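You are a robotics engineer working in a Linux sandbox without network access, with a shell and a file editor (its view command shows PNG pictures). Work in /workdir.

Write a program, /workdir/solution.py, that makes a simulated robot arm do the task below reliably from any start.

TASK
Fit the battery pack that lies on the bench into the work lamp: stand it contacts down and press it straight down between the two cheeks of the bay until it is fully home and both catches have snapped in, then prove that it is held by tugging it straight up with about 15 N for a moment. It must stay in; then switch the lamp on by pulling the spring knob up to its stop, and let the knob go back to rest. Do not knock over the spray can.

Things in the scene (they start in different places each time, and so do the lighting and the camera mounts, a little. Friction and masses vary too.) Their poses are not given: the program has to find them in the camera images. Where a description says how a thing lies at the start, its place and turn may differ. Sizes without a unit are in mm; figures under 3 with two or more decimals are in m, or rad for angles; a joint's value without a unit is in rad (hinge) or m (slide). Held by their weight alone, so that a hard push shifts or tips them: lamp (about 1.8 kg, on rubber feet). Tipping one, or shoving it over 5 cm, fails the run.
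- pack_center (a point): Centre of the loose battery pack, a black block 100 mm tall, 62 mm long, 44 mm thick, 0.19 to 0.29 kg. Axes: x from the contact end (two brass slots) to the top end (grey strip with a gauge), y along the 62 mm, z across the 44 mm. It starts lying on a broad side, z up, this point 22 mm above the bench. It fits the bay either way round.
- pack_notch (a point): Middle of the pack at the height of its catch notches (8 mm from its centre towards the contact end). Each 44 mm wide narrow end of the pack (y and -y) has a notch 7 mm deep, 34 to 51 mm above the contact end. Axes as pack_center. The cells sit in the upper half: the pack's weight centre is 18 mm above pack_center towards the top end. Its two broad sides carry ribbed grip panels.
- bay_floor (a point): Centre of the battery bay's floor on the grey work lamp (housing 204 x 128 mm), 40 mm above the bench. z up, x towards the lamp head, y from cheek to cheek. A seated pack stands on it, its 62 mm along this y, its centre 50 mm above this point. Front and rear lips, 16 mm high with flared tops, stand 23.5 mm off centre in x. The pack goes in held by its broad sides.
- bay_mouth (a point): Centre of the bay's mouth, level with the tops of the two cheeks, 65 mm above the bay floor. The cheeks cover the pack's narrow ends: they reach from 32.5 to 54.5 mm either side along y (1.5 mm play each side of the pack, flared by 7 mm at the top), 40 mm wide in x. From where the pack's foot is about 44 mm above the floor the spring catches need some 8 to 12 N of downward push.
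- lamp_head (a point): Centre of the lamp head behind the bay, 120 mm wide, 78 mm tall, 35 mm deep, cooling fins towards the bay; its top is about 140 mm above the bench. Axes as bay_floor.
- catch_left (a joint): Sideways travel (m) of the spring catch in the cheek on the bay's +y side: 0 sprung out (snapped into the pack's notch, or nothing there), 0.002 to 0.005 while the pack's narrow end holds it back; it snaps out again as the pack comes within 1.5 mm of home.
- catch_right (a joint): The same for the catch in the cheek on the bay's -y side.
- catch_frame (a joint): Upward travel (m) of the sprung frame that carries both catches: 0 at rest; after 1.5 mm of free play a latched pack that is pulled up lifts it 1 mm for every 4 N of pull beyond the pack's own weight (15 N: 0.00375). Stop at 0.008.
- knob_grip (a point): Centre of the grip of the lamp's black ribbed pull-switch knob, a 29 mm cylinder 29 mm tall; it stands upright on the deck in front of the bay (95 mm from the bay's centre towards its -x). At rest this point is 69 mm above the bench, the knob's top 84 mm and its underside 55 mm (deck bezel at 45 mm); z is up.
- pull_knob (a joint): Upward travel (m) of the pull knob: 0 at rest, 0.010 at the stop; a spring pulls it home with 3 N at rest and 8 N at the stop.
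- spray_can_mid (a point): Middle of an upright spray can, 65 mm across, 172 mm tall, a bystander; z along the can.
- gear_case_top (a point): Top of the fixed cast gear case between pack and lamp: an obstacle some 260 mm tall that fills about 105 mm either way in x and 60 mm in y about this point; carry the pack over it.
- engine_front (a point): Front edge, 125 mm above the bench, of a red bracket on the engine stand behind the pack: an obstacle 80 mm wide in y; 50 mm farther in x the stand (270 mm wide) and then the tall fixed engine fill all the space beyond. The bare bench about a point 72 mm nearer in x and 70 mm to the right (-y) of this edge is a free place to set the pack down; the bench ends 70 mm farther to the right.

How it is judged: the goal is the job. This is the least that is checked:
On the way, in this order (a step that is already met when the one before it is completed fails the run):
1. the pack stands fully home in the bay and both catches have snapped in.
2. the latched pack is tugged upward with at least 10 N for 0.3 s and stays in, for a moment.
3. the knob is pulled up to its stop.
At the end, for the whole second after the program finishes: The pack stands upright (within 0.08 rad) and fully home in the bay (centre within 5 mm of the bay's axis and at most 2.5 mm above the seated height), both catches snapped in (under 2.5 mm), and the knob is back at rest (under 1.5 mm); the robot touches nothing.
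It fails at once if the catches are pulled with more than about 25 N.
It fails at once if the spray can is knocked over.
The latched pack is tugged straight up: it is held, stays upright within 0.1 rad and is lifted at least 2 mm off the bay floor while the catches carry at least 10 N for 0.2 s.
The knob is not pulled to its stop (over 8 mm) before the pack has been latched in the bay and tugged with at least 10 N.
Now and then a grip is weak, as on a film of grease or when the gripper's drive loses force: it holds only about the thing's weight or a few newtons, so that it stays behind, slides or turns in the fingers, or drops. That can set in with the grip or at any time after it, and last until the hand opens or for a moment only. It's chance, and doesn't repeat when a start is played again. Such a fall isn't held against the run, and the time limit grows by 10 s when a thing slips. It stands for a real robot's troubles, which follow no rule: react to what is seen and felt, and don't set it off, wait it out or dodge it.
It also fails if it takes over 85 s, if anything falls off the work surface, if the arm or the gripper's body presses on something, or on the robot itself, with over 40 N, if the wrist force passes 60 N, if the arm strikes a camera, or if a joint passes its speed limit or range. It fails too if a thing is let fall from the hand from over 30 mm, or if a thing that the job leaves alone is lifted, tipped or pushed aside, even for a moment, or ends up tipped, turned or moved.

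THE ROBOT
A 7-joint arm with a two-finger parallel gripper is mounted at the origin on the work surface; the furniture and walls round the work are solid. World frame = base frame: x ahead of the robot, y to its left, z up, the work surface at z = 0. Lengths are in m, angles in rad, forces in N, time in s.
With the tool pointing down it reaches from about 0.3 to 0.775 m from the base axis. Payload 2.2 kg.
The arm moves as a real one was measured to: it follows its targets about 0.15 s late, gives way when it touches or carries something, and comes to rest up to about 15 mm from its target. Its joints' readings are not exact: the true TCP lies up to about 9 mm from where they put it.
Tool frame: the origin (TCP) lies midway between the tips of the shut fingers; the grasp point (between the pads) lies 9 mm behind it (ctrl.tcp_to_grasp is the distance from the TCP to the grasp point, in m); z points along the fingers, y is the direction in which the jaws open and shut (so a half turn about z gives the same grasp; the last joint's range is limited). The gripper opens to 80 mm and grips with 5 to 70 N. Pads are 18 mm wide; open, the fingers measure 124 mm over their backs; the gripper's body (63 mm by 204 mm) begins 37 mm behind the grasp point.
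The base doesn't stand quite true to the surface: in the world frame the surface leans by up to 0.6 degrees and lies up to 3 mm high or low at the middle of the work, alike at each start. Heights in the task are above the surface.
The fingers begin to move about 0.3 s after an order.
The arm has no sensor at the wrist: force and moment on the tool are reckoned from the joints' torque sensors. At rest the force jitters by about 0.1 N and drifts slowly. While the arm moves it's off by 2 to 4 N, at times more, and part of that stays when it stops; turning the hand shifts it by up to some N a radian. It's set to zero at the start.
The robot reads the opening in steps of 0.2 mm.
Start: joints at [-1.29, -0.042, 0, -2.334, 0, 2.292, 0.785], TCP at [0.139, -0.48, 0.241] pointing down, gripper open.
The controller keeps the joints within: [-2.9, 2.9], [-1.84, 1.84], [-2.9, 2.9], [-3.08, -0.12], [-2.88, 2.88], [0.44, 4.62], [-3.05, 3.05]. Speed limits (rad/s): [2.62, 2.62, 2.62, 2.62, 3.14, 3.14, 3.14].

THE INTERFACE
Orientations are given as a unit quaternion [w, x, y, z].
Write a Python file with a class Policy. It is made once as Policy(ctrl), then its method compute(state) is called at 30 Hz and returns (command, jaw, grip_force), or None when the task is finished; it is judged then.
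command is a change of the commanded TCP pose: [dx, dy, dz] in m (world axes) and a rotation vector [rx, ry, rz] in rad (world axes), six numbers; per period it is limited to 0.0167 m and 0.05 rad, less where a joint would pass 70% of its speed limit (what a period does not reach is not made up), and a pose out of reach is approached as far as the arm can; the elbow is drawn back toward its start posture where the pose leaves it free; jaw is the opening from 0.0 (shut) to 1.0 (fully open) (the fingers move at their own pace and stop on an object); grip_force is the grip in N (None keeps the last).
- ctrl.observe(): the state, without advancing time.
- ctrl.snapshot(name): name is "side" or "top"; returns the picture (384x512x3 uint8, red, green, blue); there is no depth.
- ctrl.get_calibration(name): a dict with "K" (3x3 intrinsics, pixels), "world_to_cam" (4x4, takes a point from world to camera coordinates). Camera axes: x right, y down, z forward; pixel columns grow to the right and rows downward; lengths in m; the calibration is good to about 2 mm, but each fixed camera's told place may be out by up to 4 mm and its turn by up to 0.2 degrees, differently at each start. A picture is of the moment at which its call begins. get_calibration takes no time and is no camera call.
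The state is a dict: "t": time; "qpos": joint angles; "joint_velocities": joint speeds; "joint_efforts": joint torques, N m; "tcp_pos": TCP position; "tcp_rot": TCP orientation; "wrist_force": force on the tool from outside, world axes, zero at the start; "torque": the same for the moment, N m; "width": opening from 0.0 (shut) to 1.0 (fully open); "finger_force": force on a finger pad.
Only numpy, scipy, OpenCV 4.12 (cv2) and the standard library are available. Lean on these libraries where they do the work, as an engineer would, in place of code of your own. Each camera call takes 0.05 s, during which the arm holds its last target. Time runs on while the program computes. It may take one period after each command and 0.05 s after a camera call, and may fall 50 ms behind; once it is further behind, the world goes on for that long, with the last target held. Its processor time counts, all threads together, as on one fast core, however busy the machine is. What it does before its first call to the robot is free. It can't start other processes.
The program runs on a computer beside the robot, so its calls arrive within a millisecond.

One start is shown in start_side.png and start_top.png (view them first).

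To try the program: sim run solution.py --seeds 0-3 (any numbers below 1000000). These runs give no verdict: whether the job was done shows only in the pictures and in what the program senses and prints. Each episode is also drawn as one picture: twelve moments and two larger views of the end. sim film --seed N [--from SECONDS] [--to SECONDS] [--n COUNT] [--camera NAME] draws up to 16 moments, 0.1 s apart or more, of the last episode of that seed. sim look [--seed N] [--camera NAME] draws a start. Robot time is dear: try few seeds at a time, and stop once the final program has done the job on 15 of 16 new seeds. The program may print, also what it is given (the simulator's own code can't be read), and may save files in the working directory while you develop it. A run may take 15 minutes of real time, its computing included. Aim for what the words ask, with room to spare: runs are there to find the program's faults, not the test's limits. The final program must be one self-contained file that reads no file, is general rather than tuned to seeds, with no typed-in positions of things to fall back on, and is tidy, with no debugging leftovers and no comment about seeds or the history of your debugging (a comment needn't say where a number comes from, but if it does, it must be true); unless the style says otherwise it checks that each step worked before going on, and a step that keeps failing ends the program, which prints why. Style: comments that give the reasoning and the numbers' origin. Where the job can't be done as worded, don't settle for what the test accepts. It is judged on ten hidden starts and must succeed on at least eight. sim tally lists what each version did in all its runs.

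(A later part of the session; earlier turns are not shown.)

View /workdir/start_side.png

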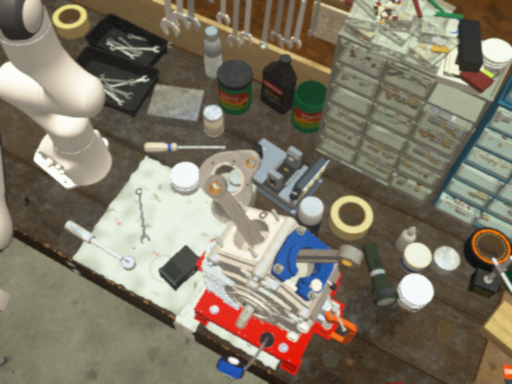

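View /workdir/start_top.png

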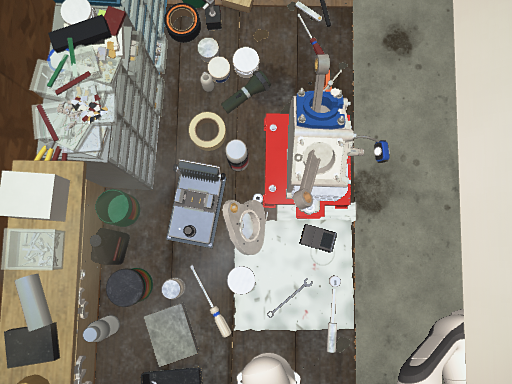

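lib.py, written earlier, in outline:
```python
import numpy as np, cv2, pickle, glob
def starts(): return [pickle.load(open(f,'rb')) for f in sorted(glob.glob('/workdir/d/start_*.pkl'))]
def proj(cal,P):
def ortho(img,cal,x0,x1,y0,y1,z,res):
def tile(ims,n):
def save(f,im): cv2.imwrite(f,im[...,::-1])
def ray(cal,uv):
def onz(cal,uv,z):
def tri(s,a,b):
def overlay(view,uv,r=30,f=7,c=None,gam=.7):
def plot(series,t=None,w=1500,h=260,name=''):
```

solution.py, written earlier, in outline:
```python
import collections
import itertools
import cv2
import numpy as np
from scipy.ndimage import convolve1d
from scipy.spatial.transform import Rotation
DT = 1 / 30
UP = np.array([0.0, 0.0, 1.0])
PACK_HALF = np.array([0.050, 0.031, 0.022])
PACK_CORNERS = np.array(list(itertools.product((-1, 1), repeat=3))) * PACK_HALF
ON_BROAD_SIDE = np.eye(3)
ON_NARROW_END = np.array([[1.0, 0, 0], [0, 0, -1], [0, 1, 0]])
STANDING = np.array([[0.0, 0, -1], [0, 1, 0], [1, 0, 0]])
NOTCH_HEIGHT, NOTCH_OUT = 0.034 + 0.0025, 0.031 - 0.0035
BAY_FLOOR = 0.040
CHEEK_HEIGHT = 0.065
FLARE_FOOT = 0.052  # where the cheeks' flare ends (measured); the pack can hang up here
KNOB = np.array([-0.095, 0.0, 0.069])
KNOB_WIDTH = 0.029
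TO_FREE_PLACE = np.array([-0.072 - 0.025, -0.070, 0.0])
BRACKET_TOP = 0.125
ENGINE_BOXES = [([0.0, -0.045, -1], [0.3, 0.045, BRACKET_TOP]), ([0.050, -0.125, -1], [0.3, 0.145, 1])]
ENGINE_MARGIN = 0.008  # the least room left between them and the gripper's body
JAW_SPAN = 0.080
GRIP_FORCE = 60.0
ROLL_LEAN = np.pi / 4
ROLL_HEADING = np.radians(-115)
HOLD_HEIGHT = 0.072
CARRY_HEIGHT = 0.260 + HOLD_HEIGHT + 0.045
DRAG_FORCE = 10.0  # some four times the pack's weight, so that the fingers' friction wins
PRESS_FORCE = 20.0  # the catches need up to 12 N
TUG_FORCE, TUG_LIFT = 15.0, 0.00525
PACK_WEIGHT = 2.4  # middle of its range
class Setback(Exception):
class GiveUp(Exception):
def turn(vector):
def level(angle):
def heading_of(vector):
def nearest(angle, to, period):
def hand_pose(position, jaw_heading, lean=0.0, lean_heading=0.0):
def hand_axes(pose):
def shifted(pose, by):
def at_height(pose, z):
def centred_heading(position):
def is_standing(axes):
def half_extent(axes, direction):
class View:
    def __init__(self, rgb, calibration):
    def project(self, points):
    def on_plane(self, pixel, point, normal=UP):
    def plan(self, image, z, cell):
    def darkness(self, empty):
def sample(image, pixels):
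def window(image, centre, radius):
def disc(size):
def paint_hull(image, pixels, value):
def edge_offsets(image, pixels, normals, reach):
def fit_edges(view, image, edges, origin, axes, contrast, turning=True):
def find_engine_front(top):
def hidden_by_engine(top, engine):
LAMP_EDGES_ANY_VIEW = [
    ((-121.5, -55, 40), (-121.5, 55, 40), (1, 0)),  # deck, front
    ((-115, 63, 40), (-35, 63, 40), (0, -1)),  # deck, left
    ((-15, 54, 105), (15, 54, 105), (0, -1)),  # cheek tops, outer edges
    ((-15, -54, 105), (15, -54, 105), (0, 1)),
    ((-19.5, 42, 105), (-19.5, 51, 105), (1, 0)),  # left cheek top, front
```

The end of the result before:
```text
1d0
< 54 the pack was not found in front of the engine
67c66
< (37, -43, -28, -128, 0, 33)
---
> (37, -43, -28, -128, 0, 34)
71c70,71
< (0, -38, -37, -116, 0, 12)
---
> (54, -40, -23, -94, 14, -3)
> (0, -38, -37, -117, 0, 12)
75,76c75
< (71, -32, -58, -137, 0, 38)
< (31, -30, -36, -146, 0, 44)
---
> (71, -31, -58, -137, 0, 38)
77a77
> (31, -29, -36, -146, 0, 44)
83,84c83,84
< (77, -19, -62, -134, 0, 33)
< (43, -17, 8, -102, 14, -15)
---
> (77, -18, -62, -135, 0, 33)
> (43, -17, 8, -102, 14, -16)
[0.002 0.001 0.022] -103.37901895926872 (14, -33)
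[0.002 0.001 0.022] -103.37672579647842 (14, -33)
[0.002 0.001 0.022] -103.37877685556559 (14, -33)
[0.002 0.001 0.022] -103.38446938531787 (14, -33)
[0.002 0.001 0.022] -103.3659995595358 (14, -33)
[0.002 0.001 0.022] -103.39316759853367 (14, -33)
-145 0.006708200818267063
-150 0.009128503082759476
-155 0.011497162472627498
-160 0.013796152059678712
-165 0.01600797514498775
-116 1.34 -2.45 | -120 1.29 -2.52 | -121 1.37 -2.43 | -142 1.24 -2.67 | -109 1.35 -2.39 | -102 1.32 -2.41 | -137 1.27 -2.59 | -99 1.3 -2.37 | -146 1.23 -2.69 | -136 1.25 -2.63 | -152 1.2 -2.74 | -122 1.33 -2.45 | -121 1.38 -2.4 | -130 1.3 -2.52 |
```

```bash
cd /workdir; cat solution.py dbg_tail.py > dbg.py; sim run dbg.py --seeds 204,323,334,302 2>&1 | grep -v -E "notch|drawn"; sim film --seed 204 --from 2 --to 17 --n 16 --camera top
```

```text
seed 204: ran (1.76 s, 0.21 s of it while the program computed)
  peaks (forces smoothed over 0.04 s; joint_speed as a share of its limit): {'wrist_N': 0.05, 'joint_speed': 0.0}
  printed:
    id 469_532 pack [ 470. -111.   22.] -103 lamp [532.5 244.7   0. ] -9
    Stopped at 0.0 s: the pack lies too near the engine to be gripped.
seed 323: ran (44.96 s, 0.53 s of it while the program computed)
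  peaks (forces smoothed over 0.04 s; joint_speed as a share of its limit): {'wrist_N': 23.99, 'joint_speed': 0.71}
  printed:
    id 450_464 pack [ 451. -101.   22.] -102 lamp [464.4 231.2   0. ] -5
      0.0 s  the pack is too near the engine to be gripped; drawing it out
      touch at 2.2
      7.9 see (array([ 412.5, -107.8,   22. ]), [[-0.33, 0.94, 0.0], [-0.94, -0.33, 0.0], [-0.0, -0.0, 1.0]])
      9.6 see (array([ 412.5, -107.9,   22. ]), [[-0.33, 0.94, 0.0], [-0.94, -0.33, 0.0], [-0.0, -0.0, 1.0]])
      twist 5 hand_error [-0.1  0.2 -0. ]
      touch at -3.2
      21.7 see (array([ 376.9, -169.8,   50. ]), [[0.0, -0.9, -0.43], [0.0, 0.43, -0.9], [1.0, 0.0, 0.0]])
      36.2 pressed foot -3.7 vs aim [0.7 5.3]
      39.7 pressed foot -2.4 vs aim [ 1.2 -3.8]
     41.0 s  tug: 3.3 N, lift 7.7 mm
      height in bay None
    Stopped at 43.5 s: the pack is not standing in the bay.
seed 334: ran (57.71 s, 0.38 s of it while the program computed)
  peaks (forces smoothed over 0.04 s; joint_speed as a share of its limit): {'wrist_N': 19.34, 'joint_speed': 0.71}
  printed:
    id 429_475 pack [ 430. -132.   22.] -94 lamp [475.3 245.6   0. ] -17
      0.0 s  the pack is too near the engine to be gripped; drawing it out
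      touch at 2.0
      7.7 see (array([ 391.9, -140. ,   22. ]), [[-0.19, 0.98, 0.0], [-0.98, -0.19, 0.0], [-0.0, -0.0, 1.0]])
      9.2 see (array([ 392. , -139.8,   22. ]), [[-0.19, 0.98, 0.0], [-0.98, -0.19, 0.0], [-0.0, -0.0, 1.0]])
      twist 5 hand_error [2.1 1.3 0. ]
      touch at -1.7
      21.1 see (array([ 379.6, -170.2,   50. ]), [[0.0, -0.91, -0.42], [0.0, 0.42, -0.91], [1.0, 0.0, 0.0]])
      35.3 pressed foot 8.0 vs aim [0.2 2.5]
     35.3 s  the pack stops 8 mm short; swaying it
      38.8 pressed foot 0.1 vs aim [-2.5  1.9]
      42.1 pressed foot 0.1 vs aim [0.2 1.9]
     44.6 s  tug: 15.5 N, lift 5.2 mm
     53.5 s  knob: 10.8 N, lift 10.9 mm
     56.2 s  done
seed 302: ran (45.92 s, 0.23 s of it while the program computed)
  peaks (forces smoothed over 0.04 s; joint_speed as a share of its limit): {'wrist_N': 19.34, 'joint_speed': 0.71}
  printed:
    id 414_495 pack [ 415. -168.   22.] -115 lamp [496.  250.4   0. ] 0
      twist 5 hand_error [1.4 1.3 0. ]
      touch at -2.3
      12.4 see (array([ 380.8, -170.7,   50. ]), [[0.0, -0.91, -0.42], [0.0, 0.42, -0.91], [1.0, 0.0, 0.0]])
      26.8 pressed foot 0.2 vs aim [0.6 1.8]
      30.1 pressed foot -0.2 vs aim [0.3 1.3]
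     32.6 s  tug: 15.7 N, lift 5.3 mm
     41.8 s  knob: 9.4 N, lift 12.1 mm
     44.5 s  done
4 run
picture: /workdir/pics/part_0_204.png
```

```bash
cd /workdir; sim film --seed 323 --from 22 --to 44.5 --n 16 --camera side; cat show.py ts.py; python3 ts.py 450_464 21.5 43 6
```

```text
picture: /workdir/pics/part_1_323.png
import sys;from lib import *;from solution import *
log,pics,notes=pickle.load(open(f'd/run_{sys.argv[1]}.pkl','rb'))
t0,t1=(float(sys.argv[2]),float(sys.argv[3])) if len(sys.argv)>2 else (0,999)
log=[l for l in log if t0<=l['t']<=t1]
G=lambda k:np.array([l[k] for l in log]);t=G('t')
er=(Rotation.from_quat(G('tcp_rot')[:,[1,2,3,0]])[5:]*Rotation.from_matrix(G('refR')[:-5]).inv()).as_rotvec()
W=1800
save('/tmp/p.png',np.vstack([plot(G('tcp_pos'),t,W,200,name='pos'),plot(np.clip((G('tcp_pos')[5:]-G('ref')[:-5])*1e3,-12,12),t[5:],W,name='err'),plot(np.clip(er,-.05,.05),t[5:],W,200,name='rot err'),plot(G('wrist_force'),t,W,330,name='F'),plot(np.c_[G('width')*80,G('finger_force')],t,W,140,name='width,ff'),plot(G('qpos'),t,W,200,name='q')]))
O=[]
for o in pics[2:]:
  if t0<=o['st']['t']<=t1:
    v=View(o['rgb'],o['cal']);im=overlay(v,v.project(o['st']['tcp_pos'][None]-[0,0,.03]),50,3);cv2.putText(im,'%.1f '%o['st']['t']+o['tag'],(3,15),0,.6,(255,0,0),2);O.append(im)
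if O: save('/tmp/a.png',tile(O,6))
import sys;from lib import *;from solution import *
np.set_printoptions(precision=1,suppress=True,linewidth=200,floatmode='fixed')
log=pickle.load(open(f'd/run_{sys.argv[1]}.pkl','rb'))[0]
for l in log[::int(sys.argv[4]) if len(sys.argv)>4 else 3]:
    if float(sys.argv[2])<l['t']<float(sys.argv[3]):
        er=(Rotation.from_quat(l['tcp_rot'][[1,2,3,0]])*Rotation.from_matrix(l['refR']).inv()).as_rotvec()
        print('%.1f'%l['t'],l['tcp_pos']*1e3,l['ref']*1e3,er*1e3,l['wrist_force'],l['torque']*100,'%.1f %.0f'%(l['width']*80,l['finger_force']))
21.6 [ 357.5 -224.7  119.3] [ 352.9 -218.2  121.0] [-16.7 -30.9  -4.2] [ 2.4 -0.9 -0.4] [-92.1  71.4  10.3] 79.9 0
21.9 [ 352.3 -216.2  122.4] [ 352.9 -218.2  121.0] [-0.2 -9.9  6.8] [ 0.6  1.2 -1.7] [-91.0  71.0  13.5] 79.9 0
22.1 [ 352.0 -216.1  122.3] [ 354.3 -215.4  122.2] [ 16.3 -77.2  66.5] [ 1.2  0.4 -1.4] [-95.6  66.1  11.1] 79.9 0
22.3 [ 354.0 -212.5  122.5] [ 357.7 -208.6  125.2] [  77.6 -181.5  179.8] [ 1.1  1.7 -0.7] [-89.1  48.8  33.1] 79.9 0
22.5 [ 361.7 -206.6  123.7] [ 361.3 -201.3  128.3] [  99.5 -180.3  227.0] [-0.3  1.0 -2.2] [-73.6  65.2  12.2] 79.9 0
22.7 [ 365.6 -197.6  128.2] [ 365.0 -194.1  131.5] [  89.4 -141.2  242.6] [-1.3 -0.4 -1.3] [-61.5  53.9 -14.0] 79.9 0
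22.9 [ 364.8 -191.7  133.0] [ 368.6 -186.9  134.6] [  82.3 -101.7  241.6] [ 0.3 -0.8  0.1] [-56.7  21.6  -0.9] 79.9 0
23.1 [ 366.2 -186.2  136.0] [ 372.2 -179.7  137.8] [ 86.8 -68.5 238.1] [-0.9  1.0  0.8] [-35.2  17.4  -6.2] 79.9 0
23.3 [ 370.4 -179.3  138.0] [ 375.6 -172.8  140.8] [ 92.4 -39.1 224.7] [-1.0  0.8  0.2] [-18.3  13.8 -11.1] 79.9 0
23.5 [ 374.8 -171.9  140.4] [ 377.0 -170.1  142.0] [42.0  1.2 95.0] [-0.5  2.2 -0.9] [ 19.5  -1.9 -19.2] 79.9 0
23.7 [ 374.9 -171.2  141.9] [ 377.0 -170.0  142.0] [ -0.1  12.5 -12.0] [ 0.1  0.4 -0.6] [13.9 -6.0 -1.7] 79.9 0
23.9 [ 374.8 -172.6  142.0] [ 377.0 -170.0  142.0] [ -4.7   6.4 -28.9] [-0.2  1.3 -0.8] [17.0 -4.0 -6.1] 79.9 0
24.1 [ 375.9 -171.6  142.2] [ 377.0 -170.0  141.7] [ -5.2   2.4 -26.1] [-0.9  0.9 -1.1] [ 20.3  -3.8 -14.0] 79.9 0
24.3 [ 376.7 -169.9  142.2] [ 377.0 -170.0  135.7] [ -4.8   0.4 -22.1] [-0.8  1.2 -1.5] [ 27.4  -6.6 -15.7] 79.9 0
24.5 [ 374.7 -169.2  139.4] [ 377.0 -170.0  124.0] [ -7.7  -2.2 -17.3] [-0.5  1.1 -1.1] [ 25.6  -3.5 -10.1] 79.9 0
24.7 [ 373.3 -168.9  128.6] [ 377.0 -170.0  112.0] [-8.0 -3.7 -6.8] [ 0.3  1.1 -1.0] [22.6 -5.7  0.5] 79.9 0
24.9 [ 373.1 -169.1  112.8] [ 377.0 -170.0  100.0] [-3.6 -3.8  3.7] [0.5 0.8 0.2] [ 3.4 -2.0  3.0] 79.9 0
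25.1 [ 373.9 -169.4   99.2] [ 377.0 -170.0   88.0] [-0.4 -3.8 14.4] [-0.8  2.3 -0.1] [ 14.5   4.8 -18.8] 79.9 0
25.3 [ 376.1 -170.2   88.1] [ 377.0 -170.0   76.6] [ 0.8 -2.3 16.1] [-1.4  0.8 -0.2] [ 11.3   2.9 -21.4] 79.9 0
25.5 [ 377.1 -170.1   76.8] [ 377.0 -170.0   72.1] [1.3 0.2 9.2] [-0.9  1.0 -2.6] [ 36.4  -6.6 -16.7] 79.9 0
25.7 [ 378.2 -170.4   70.7] [ 377.0 -170.0   72.0] [2.1 1.4 2.9] [-1.6  0.6 -1.5] [ 18.8   0.0 -22.3] 79.9 0
25.9 [ 378.8 -170.8   70.6] [ 377.0 -170.0   72.0] [0.4 1.3 1.1] [-1.3  0.4 -1.7] [ 26.3  -3.9 -17.9] 79.9 0
26.1 [ 378.7 -170.9   70.5] [ 377.0 -170.0   72.0] [-0.9  2.0  1.5] [-1.4  0.7 -1.6] [ 26.1  -3.0 -19.8] 79.9 0
26.3 [ 378.8 -171.1   70.5] [ 377.0 -170.0   72.0] [-2.3  2.0  1.8] [-1.3  0.4 -1.9] [ 29.7  -5.2 -19.5] 73.8 0
26.5 [ 378.8 -171.4   70.5] [ 377.0 -170.0   72.0] [-3.5  1.9  2.0] [-1.4  0.2 -1.7] [ 25.9  -4.5 -16.7] 54.5 0
26.7 [ 378.8 -171.5   70.5] [ 377.0 -170.0   72.0] [-4.3  2.0  2.2] [-1.9  0.6 -0.2] [ 36.7   8.1 -18.2] 43.3 60
27.0 [ 378.8 -171.5   70.5] [ 376.9 -170.0   72.5] [-4.5  1.8  0.4] [-1.5  0.2 -0.8] [ 27.2   2.9 -15.1] 43.5 52
27.2 [ 378.9 -171.6   70.5] [ 374.5 -170.0   83.0] [-3.1  0.9 -5.4] [-1.6 -0.1 -2.7] [ 17.9  -3.3 -18.5] 43.5 52
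27.4 [ 381.2 -172.6   75.1] [ 372.1 -170.0   93.5] [ -4.2 -10.0 -18.5] [-2.0  0.8 -5.1] [ 36.3  -2.5 -30.0] 43.5 52
27.6 [ 379.7 -172.9   88.2] [ 372.0 -170.0   94.0] [ -9.5 -19.8 -19.1] [-2.9  2.4 -4.0] [ 44.3   1.9 -47.2] 43.5 52
27.9 [ 372.2 -169.7   95.8] [ 371.3 -168.6   96.4] [ -8.0 -10.7  -8.7] [-0.7  2.1 -4.0] [ 42.2  -7.5 -15.0] 43.5 52
28.1 [ 370.8 -168.0   96.3] [ 363.2 -151.3  125.6] [-3.4 -3.3 -4.5] [-0.1  1.1 -5.3] [ 34.7 -10.7  -5.8] 43.5 52
28.3 [ 369.7 -154.8  118.4] [ 351.5 -126.4  173.4] [ 4.9 10.5  5.0] [-0.2 -0.1 -4.2] [ 0.5 -8.0 -9.3] 43.5 52
28.5 [ 362.0 -129.3  174.6] [ 348.0 -119.0  229.3] [ 7.7 13.3 27.9] [-0.7  3.0 -4.8] [ 50.2 -15.7 -20.7] 43.5 52
28.7 [ 347.1 -119.1  240.1] [ 348.0 -119.0  288.4] [-7.6 -2.3 23.9] [-1.1  2.1 -4.5] [ 48.8  -7.6 -16.3] 43.5 52
28.9 [ 338.0 -116.9  297.0] [ 348.0 -118.0  346.2] [-18.0 -22.1   3.8] [-1.1  2.1 -2.8] [ 26.1   5.0 -16.1] 43.5 52
29.1 [ 340.0 -115.4  349.5] [348.0 -94.3 375.7] [ -12.2  -27.4 -128.9] [-1.2  0.5 -3.2] [ 29.1  -0.8 -18.5] 43.5 52
29.3 [345.6 -90.8 373.7] [348.0 -47.9 377.0] [  -2.7   -5.8 -290.4] [ 0.6 -1.3 -2.4] [12.5 -8.5  5.9] 43.5 52
29.5 [349.8 -42.7 372.0] [348.2  -0.6 377.0] [  -4.2   17.6 -310.0] [-0.9  1.1 -2.5] [ 13.3  -2.2 -15.0] 43.5 52
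29.7 [351.4   3.1 372.2] [358.8  47.0 377.0] [  -9.4   19.0 -293.9] [-1.3 -0.7 -1.8] [ -1.1   0.6 -20.5] 43.5 52
29.9 [352.5  47.7 377.3] [385.3  95.0 377.0] [ -11.2    8.0 -277.6] [-2.9  0.2 -3.5] [ 18.7  25.6 -20.2] 43.5 52
30.1 [372.3  93.1 383.6] [413.3 143.0 377.0] [  -3.3  -12.3 -267.9] [-1.9 -0.1 -3.0] [ 12.8  28.4 -11.2] 43.5 52
30.3 [406.7 141.4 379.8] [441.2 191.0 376.9] [   9.6   -5.1 -265.7] [-2.7 -2.0 -2.0] [-11.5  11.9 -37.3] 43.5 52
30.5 [441.1 192.1 374.5] [461.7 226.2 361.8] [  15.5   14.1 -198.8] [-0.9 -1.6 -4.8] [  1.0  34.1 -28.9] 43.5 52
30.7 [464.1 226.6 355.5] [464.5 231.0 310.3] [  1.9  28.2 -34.6] [ 3.7  0.9 -0.4] [ 14.8 -22.6  -8.4] 43.5 52
30.9 [471.3 230.5 303.6] [464.5 231.0 253.2] [-13.8  41.4  18.1] [ 0.2  0.2 -2.2] [ 2.8 -7.2  1.9] 43.5 52
31.1 [467.8 229.4 248.0] [464.5 231.0 211.2] [-13.3  29.2  31.1] [ 0.8 -0.2 -4.4] [ 0.5 11.5 -2.2] 43.5 52
31.3 [464.0 229.6 211.9] [464.5 231.0 205.5] [-4.5  9.7 40.4] [-1.3 -1.1 -6.7] [ -5.9  42.4 -10.5] 43.5 52
31.5 [466.2 231.2 209.3] [464.5 231.0 205.5] [ 2.0 -5.2 28.7] [-0.3 -1.9 -4.0] [ -9.4  25.6 -24.5] 43.5 52
31.7 [466.2 231.9 209.4] [464.5 231.0 205.5] [ 2.1 -7.0 12.7] [-0.8 -1.8 -3.8] [ -7.8  28.1 -23.6] 43.5 52
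32.0 [465.6 231.4 208.6] [465.4 230.6 204.0] [ 0.8 -5.6  1.6] [-0.3 -1.3 -4.1] [ -5.1  28.8 -17.3] 43.5 52
32.2 [464.7 229.6 206.8] [469.4 228.7 197.8] [-1.1 -2.9 -1.2] [-0.9 -1.0 -3.7] [ -3.1  29.2 -15.5] 43.5 52
32.4 [466.8 227.0 200.6] [470.8 228.1 195.5] [-0.7 -3.0 -7.2] [-1.4 -0.0 -4.4] [ 0.0 36.7  2.3] 43.5 52
32.6 [468.3 226.8 194.3] [470.8 228.1 195.5] [-0.0 -2.5 -8.9] [-2.5 -0.5 -3.5] [-2.0 26.0 -5.8] 43.5 52
32.8 [468.7 227.8 194.3] [470.8 228.1 193.1] [ 0.6 -4.5 -7.2] [-2.1 -0.2 -3.5] [ 1.0 30.7 -3.6] 43.5 52
33.0 [469.3 227.7 193.9] [470.8 228.1 186.1] [ 0.2 -4.6 -7.8] [-1.7 -0.6 -3.1] [-2.7 27.4 -5.2] 43.5 52
33.2 [469.7 227.7 186.6] [470.8 228.1 179.1] [-0.7 -0.7 -8.5] [-1.7 -0.8 -2.7] [-3.3 15.9 -9.9] 43.5 52
33.4 [470.5 228.1 178.5] [470.8 228.1 172.1] [-0.9  0.9 -8.1] [-2.2 -1.0 -2.7] [ -4.0  19.7 -13.0] 43.5 52
33.6 [471.3 228.5 172.0] [470.8 228.1 165.1] [-1.1  1.0 -7.3] [-1.6  0.2 -2.4] [ 1.4 10.0  3.0] 43.5 52
33.8 [472.0 228.8 165.3] [470.8 228.1 158.1] [-1.4  1.4 -6.5] [-1.5 -0.7 -1.4] [-1.7 -0.1 -8.3] 43.5 52
34.0 [472.5 229.0 158.3] [470.8 228.1 151.1] [-1.8  2.0 -6.0] [-2.1  0.3 -0.3] [  2.8 -10.2   4.1] 43.5 52
34.2 [473.3 229.8 153.0] [470.8 228.1 144.1] [-0.6 -0.3 -4.4] [-3.6 -0.0  5.0] [-9.5 27.4  7.8] 43.5 52
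34.4 [473.5 229.8 151.8] [470.8 228.1 137.1] [ 0.5 -3.4 -2.2] [-3.4 -0.4  6.5] [-5.3 26.7  1.8] 43.5 52
34.6 [473.2 229.6 145.4] [470.8 228.1 130.1] [ 1.0 -4.1 -0.1] [-3.4 -0.4  6.3] [-5.2 22.3  2.0] 43.5 52
34.8 [473.6 230.2 138.4] [470.8 228.1 123.5] [ 1.7 -4.4  1.1] [-2.2  0.9  4.9] [17.6 15.6  9.3] 43.5 52
35.0 [473.6 229.6 131.0] [470.8 228.1 116.8] [ 1.0 -2.6  0.4] [-1.5  1.3 -0.3] [25.2 16.4  4.4] 43.5 52
35.2 [472.2 230.5 119.0] [470.8 228.1 109.8] [-0.3  2.3  2.7] [-1.4  0.8 -0.7] [19.7 15.8 -4.7] 43.5 52
35.4 [472.1 230.8 112.5] [470.8 228.1 102.8] [-0.3  2.4  3.2] [-1.6  0.4  0.2] [ 23.3  15.2 -12.4] 43.5 52
35.6 [472.2 231.7 107.8] [470.8 228.1  95.8] [0.9 0.1 4.8] [-2.4  1.0  4.1] [ 24.4  48.8 -13.4] 43.5 52
35.8 [472.1 232.8 107.1] [470.8 228.1  89.6] [ 1.5 -2.3  6.8] [-3.7  0.9 11.0] [ 23.3  85.8 -18.9] 43.5 52
36.0 [472.0 233.2 106.9] [470.8 228.1  86.7] [ 2.0 -4.6  7.9] [-4.8  1.0 15.6] [ 16.6 113.6 -16.6] 43.5 52
36.2 [472.0 233.3 106.8] [470.8 228.1  86.7] [ 1.5 -5.0  8.3] [-5.2  1.3 17.3] [ 19.7 118.9 -13.6] 43.5 52
36.4 [472.0 233.3 106.7] [470.8 228.1  93.7] [ 1.0 -5.1  8.5] [-5.2  1.3 17.6] [ 24.6 119.2 -16.2] 43.5 52
36.6 [472.0 233.3 106.9] [470.8 228.1 100.7] [ 1.0 -5.6  8.6] [-4.4  1.9 11.9] [ 38.7 102.4 -14.4] 43.5 52
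36.8 [472.2 233.3 107.2] [470.8 228.1 106.3] [ 1.0 -6.1  8.6] [-4.2  1.9  6.1] [ 45.5  98.6 -14.8] 43.5 52
37.0 [472.3 233.3 107.4] [470.8 228.1 109.2] [ 0.9 -6.5  8.5] [-4.5  1.8  2.8] [ 48.1 106.9 -15.2] 43.5 52
37.2 [472.4 233.2 107.5] [470.8 228.1 110.9] [ 0.8 -6.8  8.4] [-5.0  1.7  1.4] [ 49.7 116.3 -14.5] 43.5 52
37.4 [472.4 233.0 107.5] [470.8 228.1 110.9] [ 0.5 -6.6  7.8] [-4.5  1.8  0.8] [ 54.0  99.8 -15.3] 43.5 52
37.6 [473.2 232.2 107.8] [470.8 228.1 110.9] [ 0.3 -7.1  5.0] [-0.9  0.1 -0.3] [ 2.0 14.3 -4.2] 46.7 0
37.8 [476.9 228.7 109.2] [470.8 228.1 110.9] [ -0.4 -11.0  -3.0] [-0.8  0.3  0.1] [1.0 3.2 5.5] 59.4 0
38.0 [476.5 228.7 109.2] [470.8 228.1 110.9] [-2.1 -7.7 -2.8] [-1.1  0.8 -0.3] [ 4.9 10.7  9.1] 59.9 0
38.2 [476.4 228.7 109.6] [470.8 228.1 110.9] [-3.0 -4.2 -4.2] [-1.0  0.7 -0.7] [ 5.1 14.0  9.5] 59.9 0
38.4 [476.3 228.7 109.7] [470.8 228.1 110.9] [-2.7 -1.9 -6.3] [-0.7  0.6 -0.4] [ 4.8 11.0  6.6] 56.7 0
38.6 [473.4 229.4 110.4] [470.8 228.1 110.9] [-5.6  8.7 -6.8] [-2.1  0.7 -1.3] [10.8 25.0 10.4] 43.3 60
38.8 [473.5 229.3 110.4] [470.8 228.1 107.4] [-5.5  8.7 -6.9] [-2.2  0.9 -1.6] [14.3 36.8  7.0] 43.3 60
39.0 [473.4 229.3 110.2] [470.8 228.1 100.4] [-5.7  9.0 -6.9] [-2.9  0.7  3.1] [ 5.6 51.1  8.5] 43.3 60
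39.2 [473.3 229.3 110.0] [470.8 228.1  93.6] [-5.9  9.4 -6.9] [-4.1  0.2  9.5] [-3.3 79.3  5.5] 43.3 60
39.4 [473.2 229.2 109.8] [470.8 228.1  89.7] [-6.0  9.6 -6.9] [-5.1 -0.4 15.1] [-15.6 103.6   4.3] 43.3 60
39.6 [473.2 229.2 109.6] [470.8 228.1  89.5] [-5.4  8.5 -7.0] [-8.2 -1.4 21.7] [-30.6 175.6  -0.3] 43.3 60
39.8 [473.2 229.3 109.7] [470.8 228.1  95.6] [-4.5  7.6 -6.2] [-7.7 -1.8 20.4] [-40.1 172.4  -6.5] 43.3 60
40.0 [473.2 229.3 109.8] [470.8 228.1 102.6] [-3.7  6.8 -5.2] [-6.2 -1.8 13.6] [-38.7 133.4 -15.6] 43.3 60
40.2 [473.3 229.4 110.0] [470.8 228.1 109.6] [-3.5  6.5 -4.0] [-4.8 -1.7  7.0] [-35.8  98.2 -19.5] 43.3 60
40.4 [473.4 229.4 110.3] [470.8 228.1 116.6] [-3.2  6.2 -2.4] [-3.5 -1.3  0.2] [-29.3  70.9 -16.5] 43.3 60
40.6 [473.5 229.5 110.8] [470.8 228.1 121.6] [-2.6  5.5  0.2] [-3.1 -0.3 -5.2] [-12.9  64.8  -7.2] 43.3 60
40.8 [474.8 229.9 114.1] [470.8 228.1 125.6] [-0.1 -0.2  3.8] [-1.9 -2.2 -5.4] [-37.7  43.4 -14.0] 43.3 60
41.0 [476.1 229.7 118.6] [470.8 228.1 126.9] [ 2.9 -7.5  3.4] [-0.5 -1.5 -6.0] [-36.3  37.6  -6.7] 43.3 60
41.2 [476.3 229.4 120.5] [470.8 228.1 122.7] [  4.0 -10.3   2.7] [-0.0 -1.3 -6.1] [-31.6  13.6  -3.5] 43.5 60
41.4 [476.2 229.0 120.3] [470.8 228.1 118.7] [ 3.6 -9.9  2.2] [ 0.7 -0.9 -5.5] [-21.8  -1.0  -4.8] 43.5 60
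41.6 [476.1 228.9 120.1] [470.8 228.1 115.7] [ 3.6 -9.5  1.9] [ 0.6 -1.0 -2.7] [-19.9   3.3  -7.6] 43.5 60
41.8 [475.8 228.8 119.1] [470.8 228.1 114.0] [ 3.5 -7.5  0.6] [-0.0 -0.5 -1.8] [-9.7 10.1 -5.2] 43.5 60
42.0 [474.9 228.4 116.9] [470.8 228.1 112.7] [ 2.2 -3.4 -0.2] [-0.2 -0.3 -1.0] [  1.6  -1.0 -11.9] 43.5 60
42.2 [474.5 228.3 115.9] [470.8 228.1 112.7] [ 1.6 -1.6 -0.5] [-0.2 -0.3 -0.8] [ 10.4  -1.5 -13.5] 43.5 60
42.4 [474.4 228.2 115.6] [470.8 228.1 112.7] [ 1.4 -1.1 -0.5] [-1.2 -0.5 -1.0] [ 0.2 18.9 -9.7] 49.6 0
42.6 [474.2 228.1 114.9] [474.3 228.2 115.5] [ 0.8  0.1 -0.5] [-1.4 -0.7 -1.9] [-3.3 24.1 -6.9] 59.7 0
42.8 [476.4 229.2 116.7] [474.1 228.3 130.3] [ 3.0 -4.4 -0.6] [-2.1 -0.9 -1.3] [-5.1 22.3 -9.6] 59.9 0
```

View /workdir/pics/part_1_323.png

```bash
cd /workdir; cat > v3.py <<'EOF'
from lib import *;from solution import *
import sys
O=[]
for i in sys.argv[1:]:
    log,pics,notes=pickle.load(open(f'd/run_{i}.pkl','rb'));V=lambda o:View(o['rgb'],o['cal'])
    A,L,LS=find_lamp(V(pics[0]),V(pics[1]));print(L,LS,[(p['tag'],round(p['st']['t'],1)) for p in pics])
    h=[p for p in pics if p['tag']=='notch_error'][-1]
    for p in (pics[1],h,pics[-1],pics[-2]):
        v=V(p);O.append(overlay(v,v.project(np.array([LS+.14*UP,LS+.162*UP])),r=36,f=6,c=v.project(L+.1*UP)))
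save('/tmp/a.png',tile(O,4))
EOF
python3 v3.py 450_464 429_475
```

View /tmp/a.png

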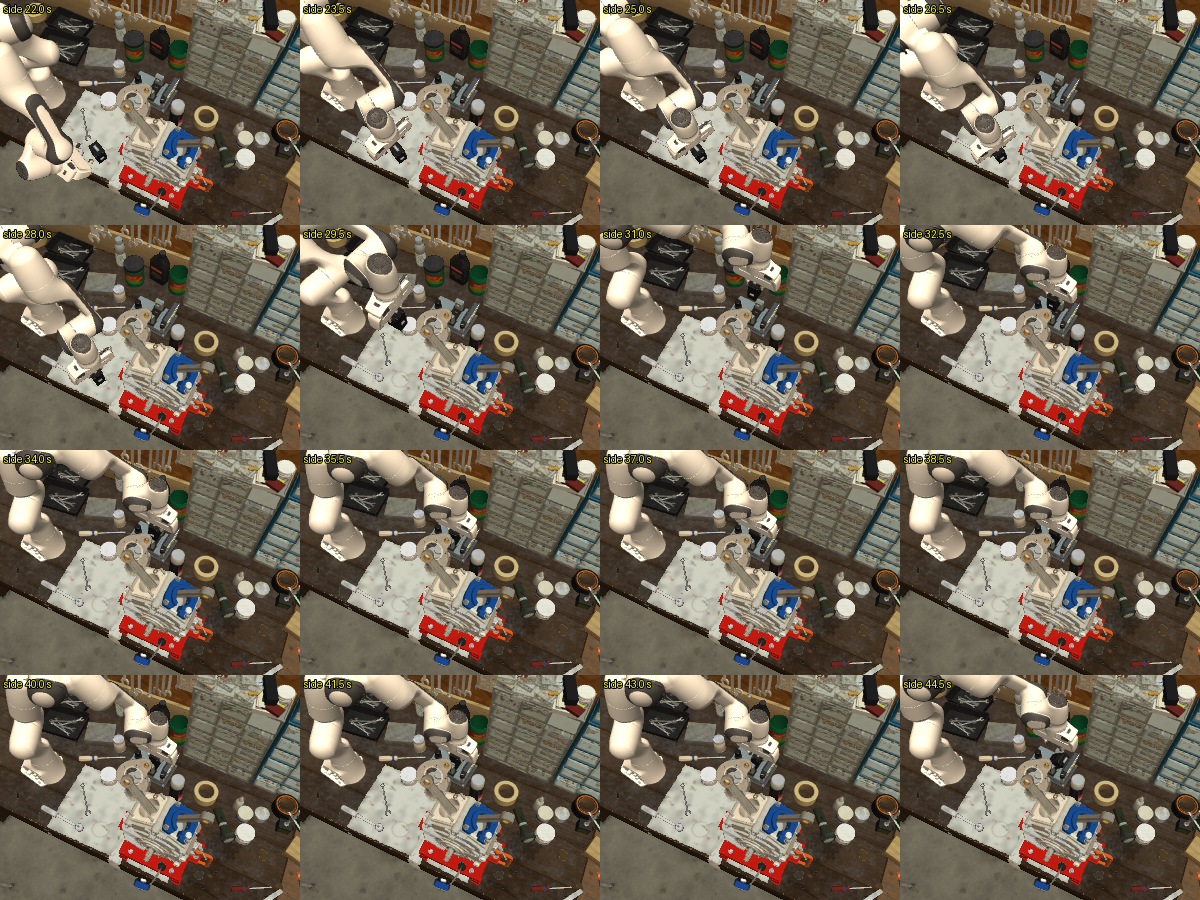

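```text
[0.46439245 0.23123429 0.        ] [0.46358772 0.23093924 0.        ] [('survey', 0.0), ('survey', 0.0), ('approach', 2.7), ('see_pack', 7.9), ('see_pack', 9.6), ('look_for_pack', 9.6), ('approach', 11.5), ('twist_in_hand', 18.6), ('twist_in_hand', 18.6), ('see_pack', 21.7), ('notch_error', 26.8), ('notch_error', 27.7), ('notch_error', 31.7), ('height_in_bay', 43.5), ('compute', 43.5), ('compute', 43.5)]
[0.47527011 0.24558353 0.        ] [0.47488842 0.24945163 0.        ] [('survey', 0.0), ('survey', 0.0), ('approach', 2.4), ('see_pack', 7.7), ('see_pack', 9.2), ('look_for_pack', 9.2), ('approach', 11.0), ('twist_in_hand', 17.9), ('twist_in_hand', 17.9), ('see_pack', 21.1), ('notch_error', 26.2), ('notch_error', 27.1), ('notch_error', 31.0), ('compute', 56.2), ('compute', 56.2)]
```

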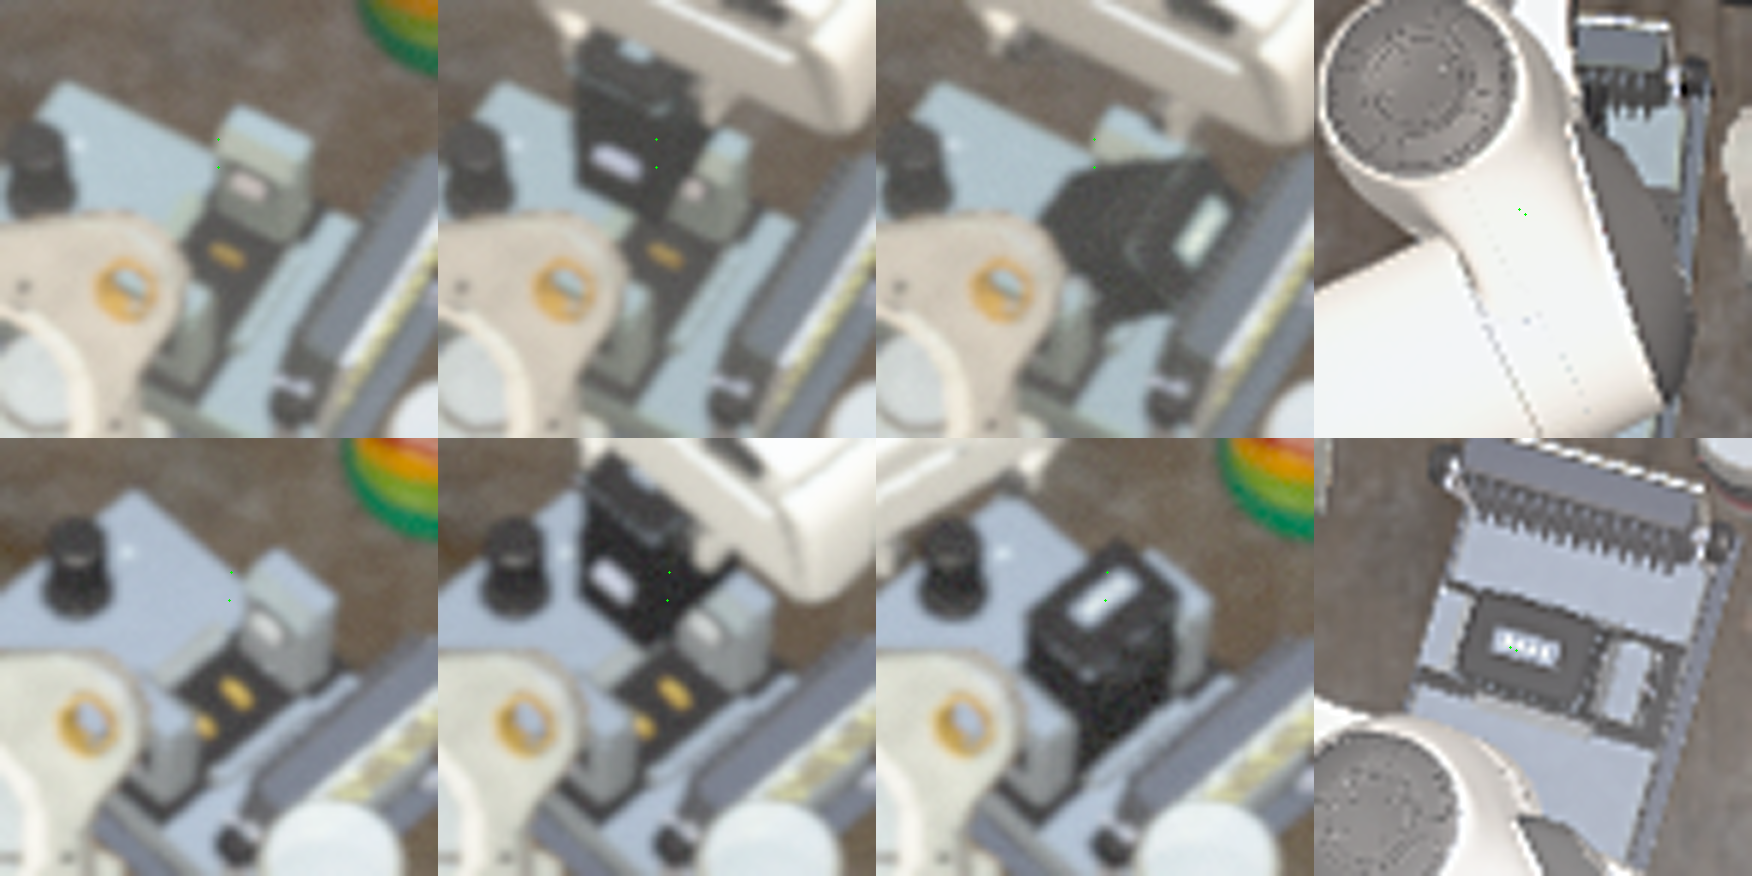

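```bash
cd /workdir; cat > v4.py <<'EOF'
from lib import *;from solution import *
import sys,os
np.set_printoptions(precision=1,suppress=True,linewidth=200)
for f in sorted(glob.glob('d/run_*'),key=os.path.getmtime):
    log,pics,notes=pickle.load(open(f,'rb'));V=lambda o:View(o['rgb'],o['cal'])
    A,L,LS=find_lamp(V(pics[0]),V(pics[1]))
    print(f[6:13],L*1e3,LS*1e3,end=' ')
    for i,p in enumerate(pics):
        if p['tag']=='look_for_pack':
            try: a,l,ls=find_lamp(V(pics[i-1]),V(p));print('refound',(l-L)*1e3,(ls-LS)*1e3,np.degrees(heading_of(a[:,0])-heading_of(A[:,0])).round(1),end=' ')
            except GiveUp as e: print(e)
    ff=[round(l['finger_force']) for l in log if l['held']==.044 and l['tcp_pos'][2]>.3]
    print('ff',set(ff))
    for p in pics:
        if p['tag']=='notch_error':
            P=Policy.__new__(Policy);P.arm=Arm(p['st']);P.look=lambda *a,**k:V(p)
            if p['st']['tcp_pos'][2]<.08: hh=p['st']['tcp_pos'][2]
            P.hold_height=hh;e=P.notch_error();print('     ',e if e is None else e*1e3,end='')
    print()
EOF
python3 v4.py; python3 ts.py 429_475 32 39 6;echo; python3 ts.py 414_495 24 27 6
```

```text
396_463 [463.  282.7   0. ] [464.8 275.3   0. ] ff {60}
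      [-5.7  0.6 -0. ]      [-6.9  0.7  0. ]      [-10.1  -4.    0. ]
389_477 [477.9 236.4   0. ] [480.7 236.1   0. ] refound [-0.  0.  0.] [0. 0. 0.] 0.0 ff {60}
      [-4.7  3.  -0. ]      [ 4.5 -3.2 -0. ]      [-4.4  2.7 -0. ]      [-5.3  3.9  0. ]      [-6.2 -3.  -0. ]
387_542 [542.7 228.6   0. ] [540.8 229.6   0. ] ff {60}
      [-7.9  5.3 -0. ]      [-8.8  5.8  0. ]      [-11.7   1.8  -0. ]
401_536 [536.1 234.2   0. ] [535.4 230.2   0. ] ff {60}
      [-6.5  1.   0. ]      [-7.6  1.6 -0. ]      [-10.4  -3.3   0. ]
438_521 [521.6 264.2   0. ] [515.3 262.1   0. ] ff {60}
      [-11.1   7.7   0. ]      [-12.1   8.6   0. ]      [-15.4   6.1  -0. ]
411_530 [530.4 231.7   0. ] [529.7 236.3   0. ] ff {60}
      [-5.1  1.  -0. ]      [-5.4  2.  -0. ]      [-10.6   1.1  -0. ]
423_523 [523.8 228.    0. ] [518.9 215.2   0. ] refound [ 0. -0.  0.] [ 0.1 -0.   0. ] -0.0 ff {60}
      [-4.4 -4.6  0. ]      [-5.6 -4.1  0. ]      [-9.4 -5.3 -0. ]
439_466 [466.8 267.6   0. ] [468.  268.8   0. ] ff {60}
      [-10.1   4.6   0. ]      [-11.    5.3  -0. ]      [-12.9   1.4   0. ]
396_482 [482.7 279.6   0. ] [480.6 270.7   0. ] ff {60}
      [-3.1  0.7 -0. ]      [-3.9  1.7  0. ]      [-7.7 -0.7  0. ]
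414_521 [521.4 236.1   0. ] [522.8 235.8   0. ] ff {60}
      [-6.4  1.  -0. ]      [-7.5  1.7 -0. ]      [-11.8  -2.2  -0. ]
410_470 [470.1 247.4   0. ] [473.  247.5   0. ] ff {60}
      [-3.7  2.3  0. ]      [-4.5  3.3  0. ]      [-7.2 -2.9 -0. ]
412_520 [520.3 235.8   0. ] [524.6 227.8   0. ] ff {0, 60}
      [-3.5  1.9  0. ]      [-4.2  3.1 -0. ]
400_505 [505.4 215.    0. ] [505.4 216.8   0. ] refound [-0. -0.  0.] [ 0. -0.  0.] 0.0 ff {60}
      [-1.5  8.2  0. ]      [-2.2  8.8 -0. ]      [-6.7  4.4 -0. ]
430_472 [472.4 279.1   0. ] [466.5 281.2   0. ] refound [-0.  0.  0.] [ 0.1 -0.   0. ] -0.0 refound [-0.  0.  0.] [0. 0. 0.] 0.0 refound [-0. -0.  0.] [0.1 0.  0. ] -0.0 refound [0. 0. 0.] [0. 0. 0.] 0.0 ff {0, 60}
      [-7.2  7.   0. ]      [-6.9  6.3  0. ]      [-7.7  7.2  0. ]
469_532 [532.5 244.7   0. ] [526.5 254.4   0. ] ff set()

414_495 [496.  250.4   0. ] [492.3 252.    0. ] ff {60}
      [-4.4  3.8  0. ]      [-5.4  4.4 -0. ]      [-8.7  1.1  0. ]
429_475 [475.3 245.6   0. ] [474.9 249.5   0. ] refound [ 0. -0.  0.] [0. 0. 0.] -0.0 ff {60}
      [-1.3  6.3  0. ]      [-2.4  7.   0. ]      [-8.   6.3  0. ]
450_464 [464.4 231.2   0. ] [463.6 230.9   0. ] refound [-0. -0.  0.] [-0.  0.  0.] -0.0 ff {52}
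      [-2.5  2.6 -0. ]      [-3.1  3.1  0. ]      [-7.5  0.9  0. ]
32.0 [479.6 240.7 194.4] [482.3 241.3 195.5] [  0.5  -6.1 -10.1] [ 1.5 -3.8 -1.2] [51.5 20.0 -2.4] 43.3 60
32.2 [481.6 241.6 195.7] [482.3 241.3 188.5] [  1.5  -9.8 -10.0] [ 2.2 -3.2 -1.5] [45.2 24.9  0.9] 43.3 60
32.4 [480.9 240.7 189.1] [482.3 241.3 181.5] [ -2.6  -0.7 -11.1] [ 1.5 -4.1 -0.7] [49.3 19.1 -1.7] 43.3 60
32.6 [481.7 241.1 181.1] [482.3 241.3 174.5] [ -3.1   2.5 -11.3] [ 1.1 -4.5 -0.6] [57.2  9.8 -6.9] 43.3 60
32.8 [482.7 241.6 174.3] [482.3 241.3 167.5] [-2.3  2.3 -8.1] [ 1.3 -5.3  0.2] [65.8  9.6 -5.1] 43.3 60
33.0 [483.6 241.8 167.7] [482.3 241.3 160.5] [-1.7  2.2 -3.5] [ 2.1 -5.1  0.2] [61.7 22.0 -4.6] 43.3 60
33.2 [484.2 242.2 160.8] [482.3 241.3 153.5] [-1.4  2.6 -0.6] [ 1.8 -5.1  1.0] [60.0 16.4 -4.3] 43.3 60
33.4 [484.6 242.5 153.9] [482.3 241.3 146.5] [-1.4  3.2  0.4] [-0.1 -6.0  5.1] [14.9 17.3 -4.9] 43.3 60
33.6 [485.0 242.7 152.5] [482.3 241.3 139.5] [-0.4 -0.4  0.7] [-0.3 -5.5  8.3] [40.5 32.7 -6.4] 43.3 60
33.8 [485.4 242.6 149.3] [482.3 241.3 133.4] [ 1.8 -6.0  0.4] [-0.3 -5.7 12.8] [30.7 50.0 -6.9] 43.3 60
34.0 [485.5 242.8 148.8] [482.3 241.3 130.5] [ 1.5 -7.0  0.9] [-1.1 -5.6 16.5] [13.2 72.8 -8.5] 43.3 60
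34.2 [484.9 241.6 143.2] [482.3 241.3 126.1] [-0.5 -3.7 -0.3] [ 0.8 -5.0  4.0] [ 55.4  -9.5 -11.2] 43.3 60
34.4 [483.4 242.6 127.0] [482.3 241.3 119.1] [-1.8  3.1  2.0] [ 1.1 -3.8  1.9] [59.3  0.9 -8.2] 43.3 60
34.6 [483.5 242.8 120.8] [482.3 241.3 112.1] [-1.6  3.0  2.1] [ 1.3 -4.0  2.3] [59.6 14.9 -7.6] 43.3 60
34.8 [483.4 243.2 119.1] [482.3 241.3 105.1] [-2.1  2.6  3.1] [-1.5 -4.9  9.2] [ 39.0  75.3 -19.4] 43.3 60
35.0 [483.3 243.4 118.7] [482.3 241.3 100.9] [-2.1  1.1  3.9] [-3.3 -4.9 16.1] [ 11.0 124.1 -23.1] 43.3 60
35.2 [483.2 243.5 118.5] [482.3 241.3  99.7] [-2.2 -0.1  4.4] [-4.7 -5.3 19.5] [ -0.0 150.7 -26.1] 43.3 60
35.4 [483.5 243.7 119.1] [485.5 242.9 121.9] [-2.0 -1.5  4.6] [-4.0 -6.0  5.3] [ -5.9 142.4 -24.6] 43.3 60
35.6 [483.6 243.6 119.2] [486.7 242.5 121.6] [-2.0 -1.9  4.4] [-5.7 -4.8  4.0] [ 30.4 182.2 -23.5] 43.3 60
35.8 [483.6 243.6 119.2] [483.2 243.6 121.3] [-2.1 -1.9  4.5] [-5.1 -5.3  3.7] [ 15.6 168.4 -24.2] 43.3 60
36.0 [483.5 243.8 119.2] [479.8 244.6 120.7] [-2.5 -2.1  5.1] [-3.2 -6.2  3.0] [ -5.8 123.4 -24.8] 43.3 60
36.2 [483.3 244.1 119.2] [476.3 245.6 119.5] [-3.1 -2.3  5.9] [-0.7 -6.5  2.2] [-12.2  61.2 -20.5] 43.3 60
36.4 [483.1 244.4 119.1] [472.9 246.6 118.4] [-3.6 -2.4  6.8] [ 1.9 -7.2  2.9] [-19.5  -2.3 -16.1] 43.3 60
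36.6 [482.7 244.7 119.0] [469.4 247.7 117.7] [-4.0 -2.4  7.7] [ 3.6 -7.9  3.6] [-37.9 -47.6 -10.7] 43.5 60
36.8 [479.7 245.5 117.1] [467.1 248.4 116.4] [-1.9 -0.9  7.2] [ 6.0 -9.6  2.7] [-54.4 -67.2 -18.4] 43.5 60
37.0 [479.5 245.1 116.7] [470.6 247.3 115.2] [ 0.7 -4.1  4.7] [ 5.5 -8.6  2.0] [-19.5 -47.2 -11.9] 43.5 60
37.2 [479.6 244.9 116.7] [474.0 246.3 113.2] [ 2.2 -3.3  1.3] [ 4.9 -7.1  0.5] [  8.0 -14.9  -3.0] 43.5 60
37.4 [479.7 244.6 116.4] [477.5 245.3 111.2] [ 3.4 -2.2 -2.2] [ 3.6 -6.3  1.6] [41.3  8.6 -3.6] 43.3 60
37.6 [479.7 243.9 115.6] [480.9 244.2 109.5] [ 3.4 -0.5 -5.2] [ 3.3 -5.2  1.8] [73.7 26.4 -3.9] 43.3 60
37.8 [480.3 243.7 113.5] [479.9 243.7 112.1] [ 2.3  1.9 -6.3] [ 1.7 -3.6  1.4] [69.8 58.8 -0.8] 43.3 60
38.0 [480.5 243.7 112.9] [479.9 243.7 105.1] [ 1.9  2.5 -6.5] [ 2.2 -4.4  1.6] [64.4 43.4 -2.1] 43.3 60
38.2 [480.5 243.3 111.1] [479.9 243.7  98.1] [ 1.2  3.2 -7.1] [ 0.5 -5.6  7.7] [28.5 77.8 -8.1] 43.3 60
38.4 [480.5 243.6 110.8] [479.9 243.7  92.7] [ 1.4  2.8 -6.6] [-0.4 -6.3 14.1] [ -5.2 106.0  -8.4] 43.3 60
38.6 [480.5 243.8 110.7] [479.9 243.7  90.4] [ 1.6  2.4 -6.3] [-1.8 -7.0 17.9] [-24.2 127.9 -12.8] 43.3 60
38.8 [480.4 243.8 110.6] [479.9 243.7  92.0] [ 1.4  2.2 -6.0] [-2.2 -7.2 19.6] [-36.0 139.6 -13.7] 43.3 60

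24.1 [500.9 248.4 179.6] [501.0 248.9 173.3] [-4.9 -0.5 -3.1] [-3.3  2.9 -0.5] [-41.7 -43.8 -19.2] 43.5 60
24.3 [501.7 248.8 172.9] [501.0 248.9 166.3] [-4.5 -0.2 -3.0] [-4.1  1.2 -1.0] [-19.6 -48.7 -22.5] 43.5 60
24.5 [502.3 249.2 166.3] [501.0 248.9 159.3] [-4.2  0.2 -3.0] [-3.5  2.0 -0.6] [-29.7 -43.1 -18.1] 43.5 60
24.7 [502.9 249.5 159.3] [501.0 248.9 152.3] [-4.0  0.9 -3.1] [-3.8  1.9 -1.7] [-23.3 -46.8 -20.5] 43.5 60
24.9 [503.5 250.5 153.3] [501.0 248.9 145.3] [-2.2 -0.4 -3.0] [-3.9 -0.5  3.6] [-14.6 -14.8 -19.1] 43.3 60
25.1 [503.7 250.5 152.4] [501.0 248.9 138.3] [-0.9 -2.4 -4.1] [-3.8 -0.5  5.4] [-12.9 -19.3 -17.4] 43.3 60
25.3 [504.4 250.5 148.4] [501.0 248.9 131.6] [ 1.3 -5.9 -5.3] [-2.7 -0.5  5.4] [-16.0 -30.0 -16.3] 43.3 60
25.5 [503.2 249.9 136.6] [501.0 248.9 124.7] [-0.1 -0.4 -6.1] [-2.4  0.9  0.2] [ -9.6 -37.8 -14.6] 43.5 60
25.7 [502.3 250.7 125.6] [501.0 248.9 117.7] [-1.1  3.6 -4.5] [-2.4  0.8  0.5] [-23.9 -30.9 -11.0] 43.5 60
25.9 [502.2 250.8 120.5] [501.0 248.9 110.7] [-0.6  2.7 -4.1] [-2.9  1.0  0.1] [-18.0 -38.3 -17.3] 43.5 60
26.1 [501.9 250.9 113.7] [501.0 248.9 103.7] [ 0.4  1.1 -2.6] [-2.2  1.4  0.8] [-23.1 -29.2 -11.1] 43.5 60
26.3 [501.9 250.3 111.2] [501.0 248.9  97.3] [-0.1  0.7 -2.4] [-4.4 -0.2  7.3] [-79.5   8.4 -17.8] 43.3 60
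26.5 [501.7 250.5 110.9] [501.0 248.9  92.5] [-0.1 -0.9 -1.7] [-6.4 -0.4 14.6] [-106.6   52.5  -23.3] 43.3 60
26.7 [501.6 250.7 110.7] [501.0 248.9  90.7] [-0.2 -1.9 -1.1] [-7.3 -0.8 17.8] [-117.7   70.5  -28.0] 43.3 60
26.9 [501.6 250.7 110.7] [501.0 248.9  95.0] [-0.5 -2.2 -0.9] [-7.5 -0.8 18.9] [-120.3   72.7  -28.0] 43.3 60
```

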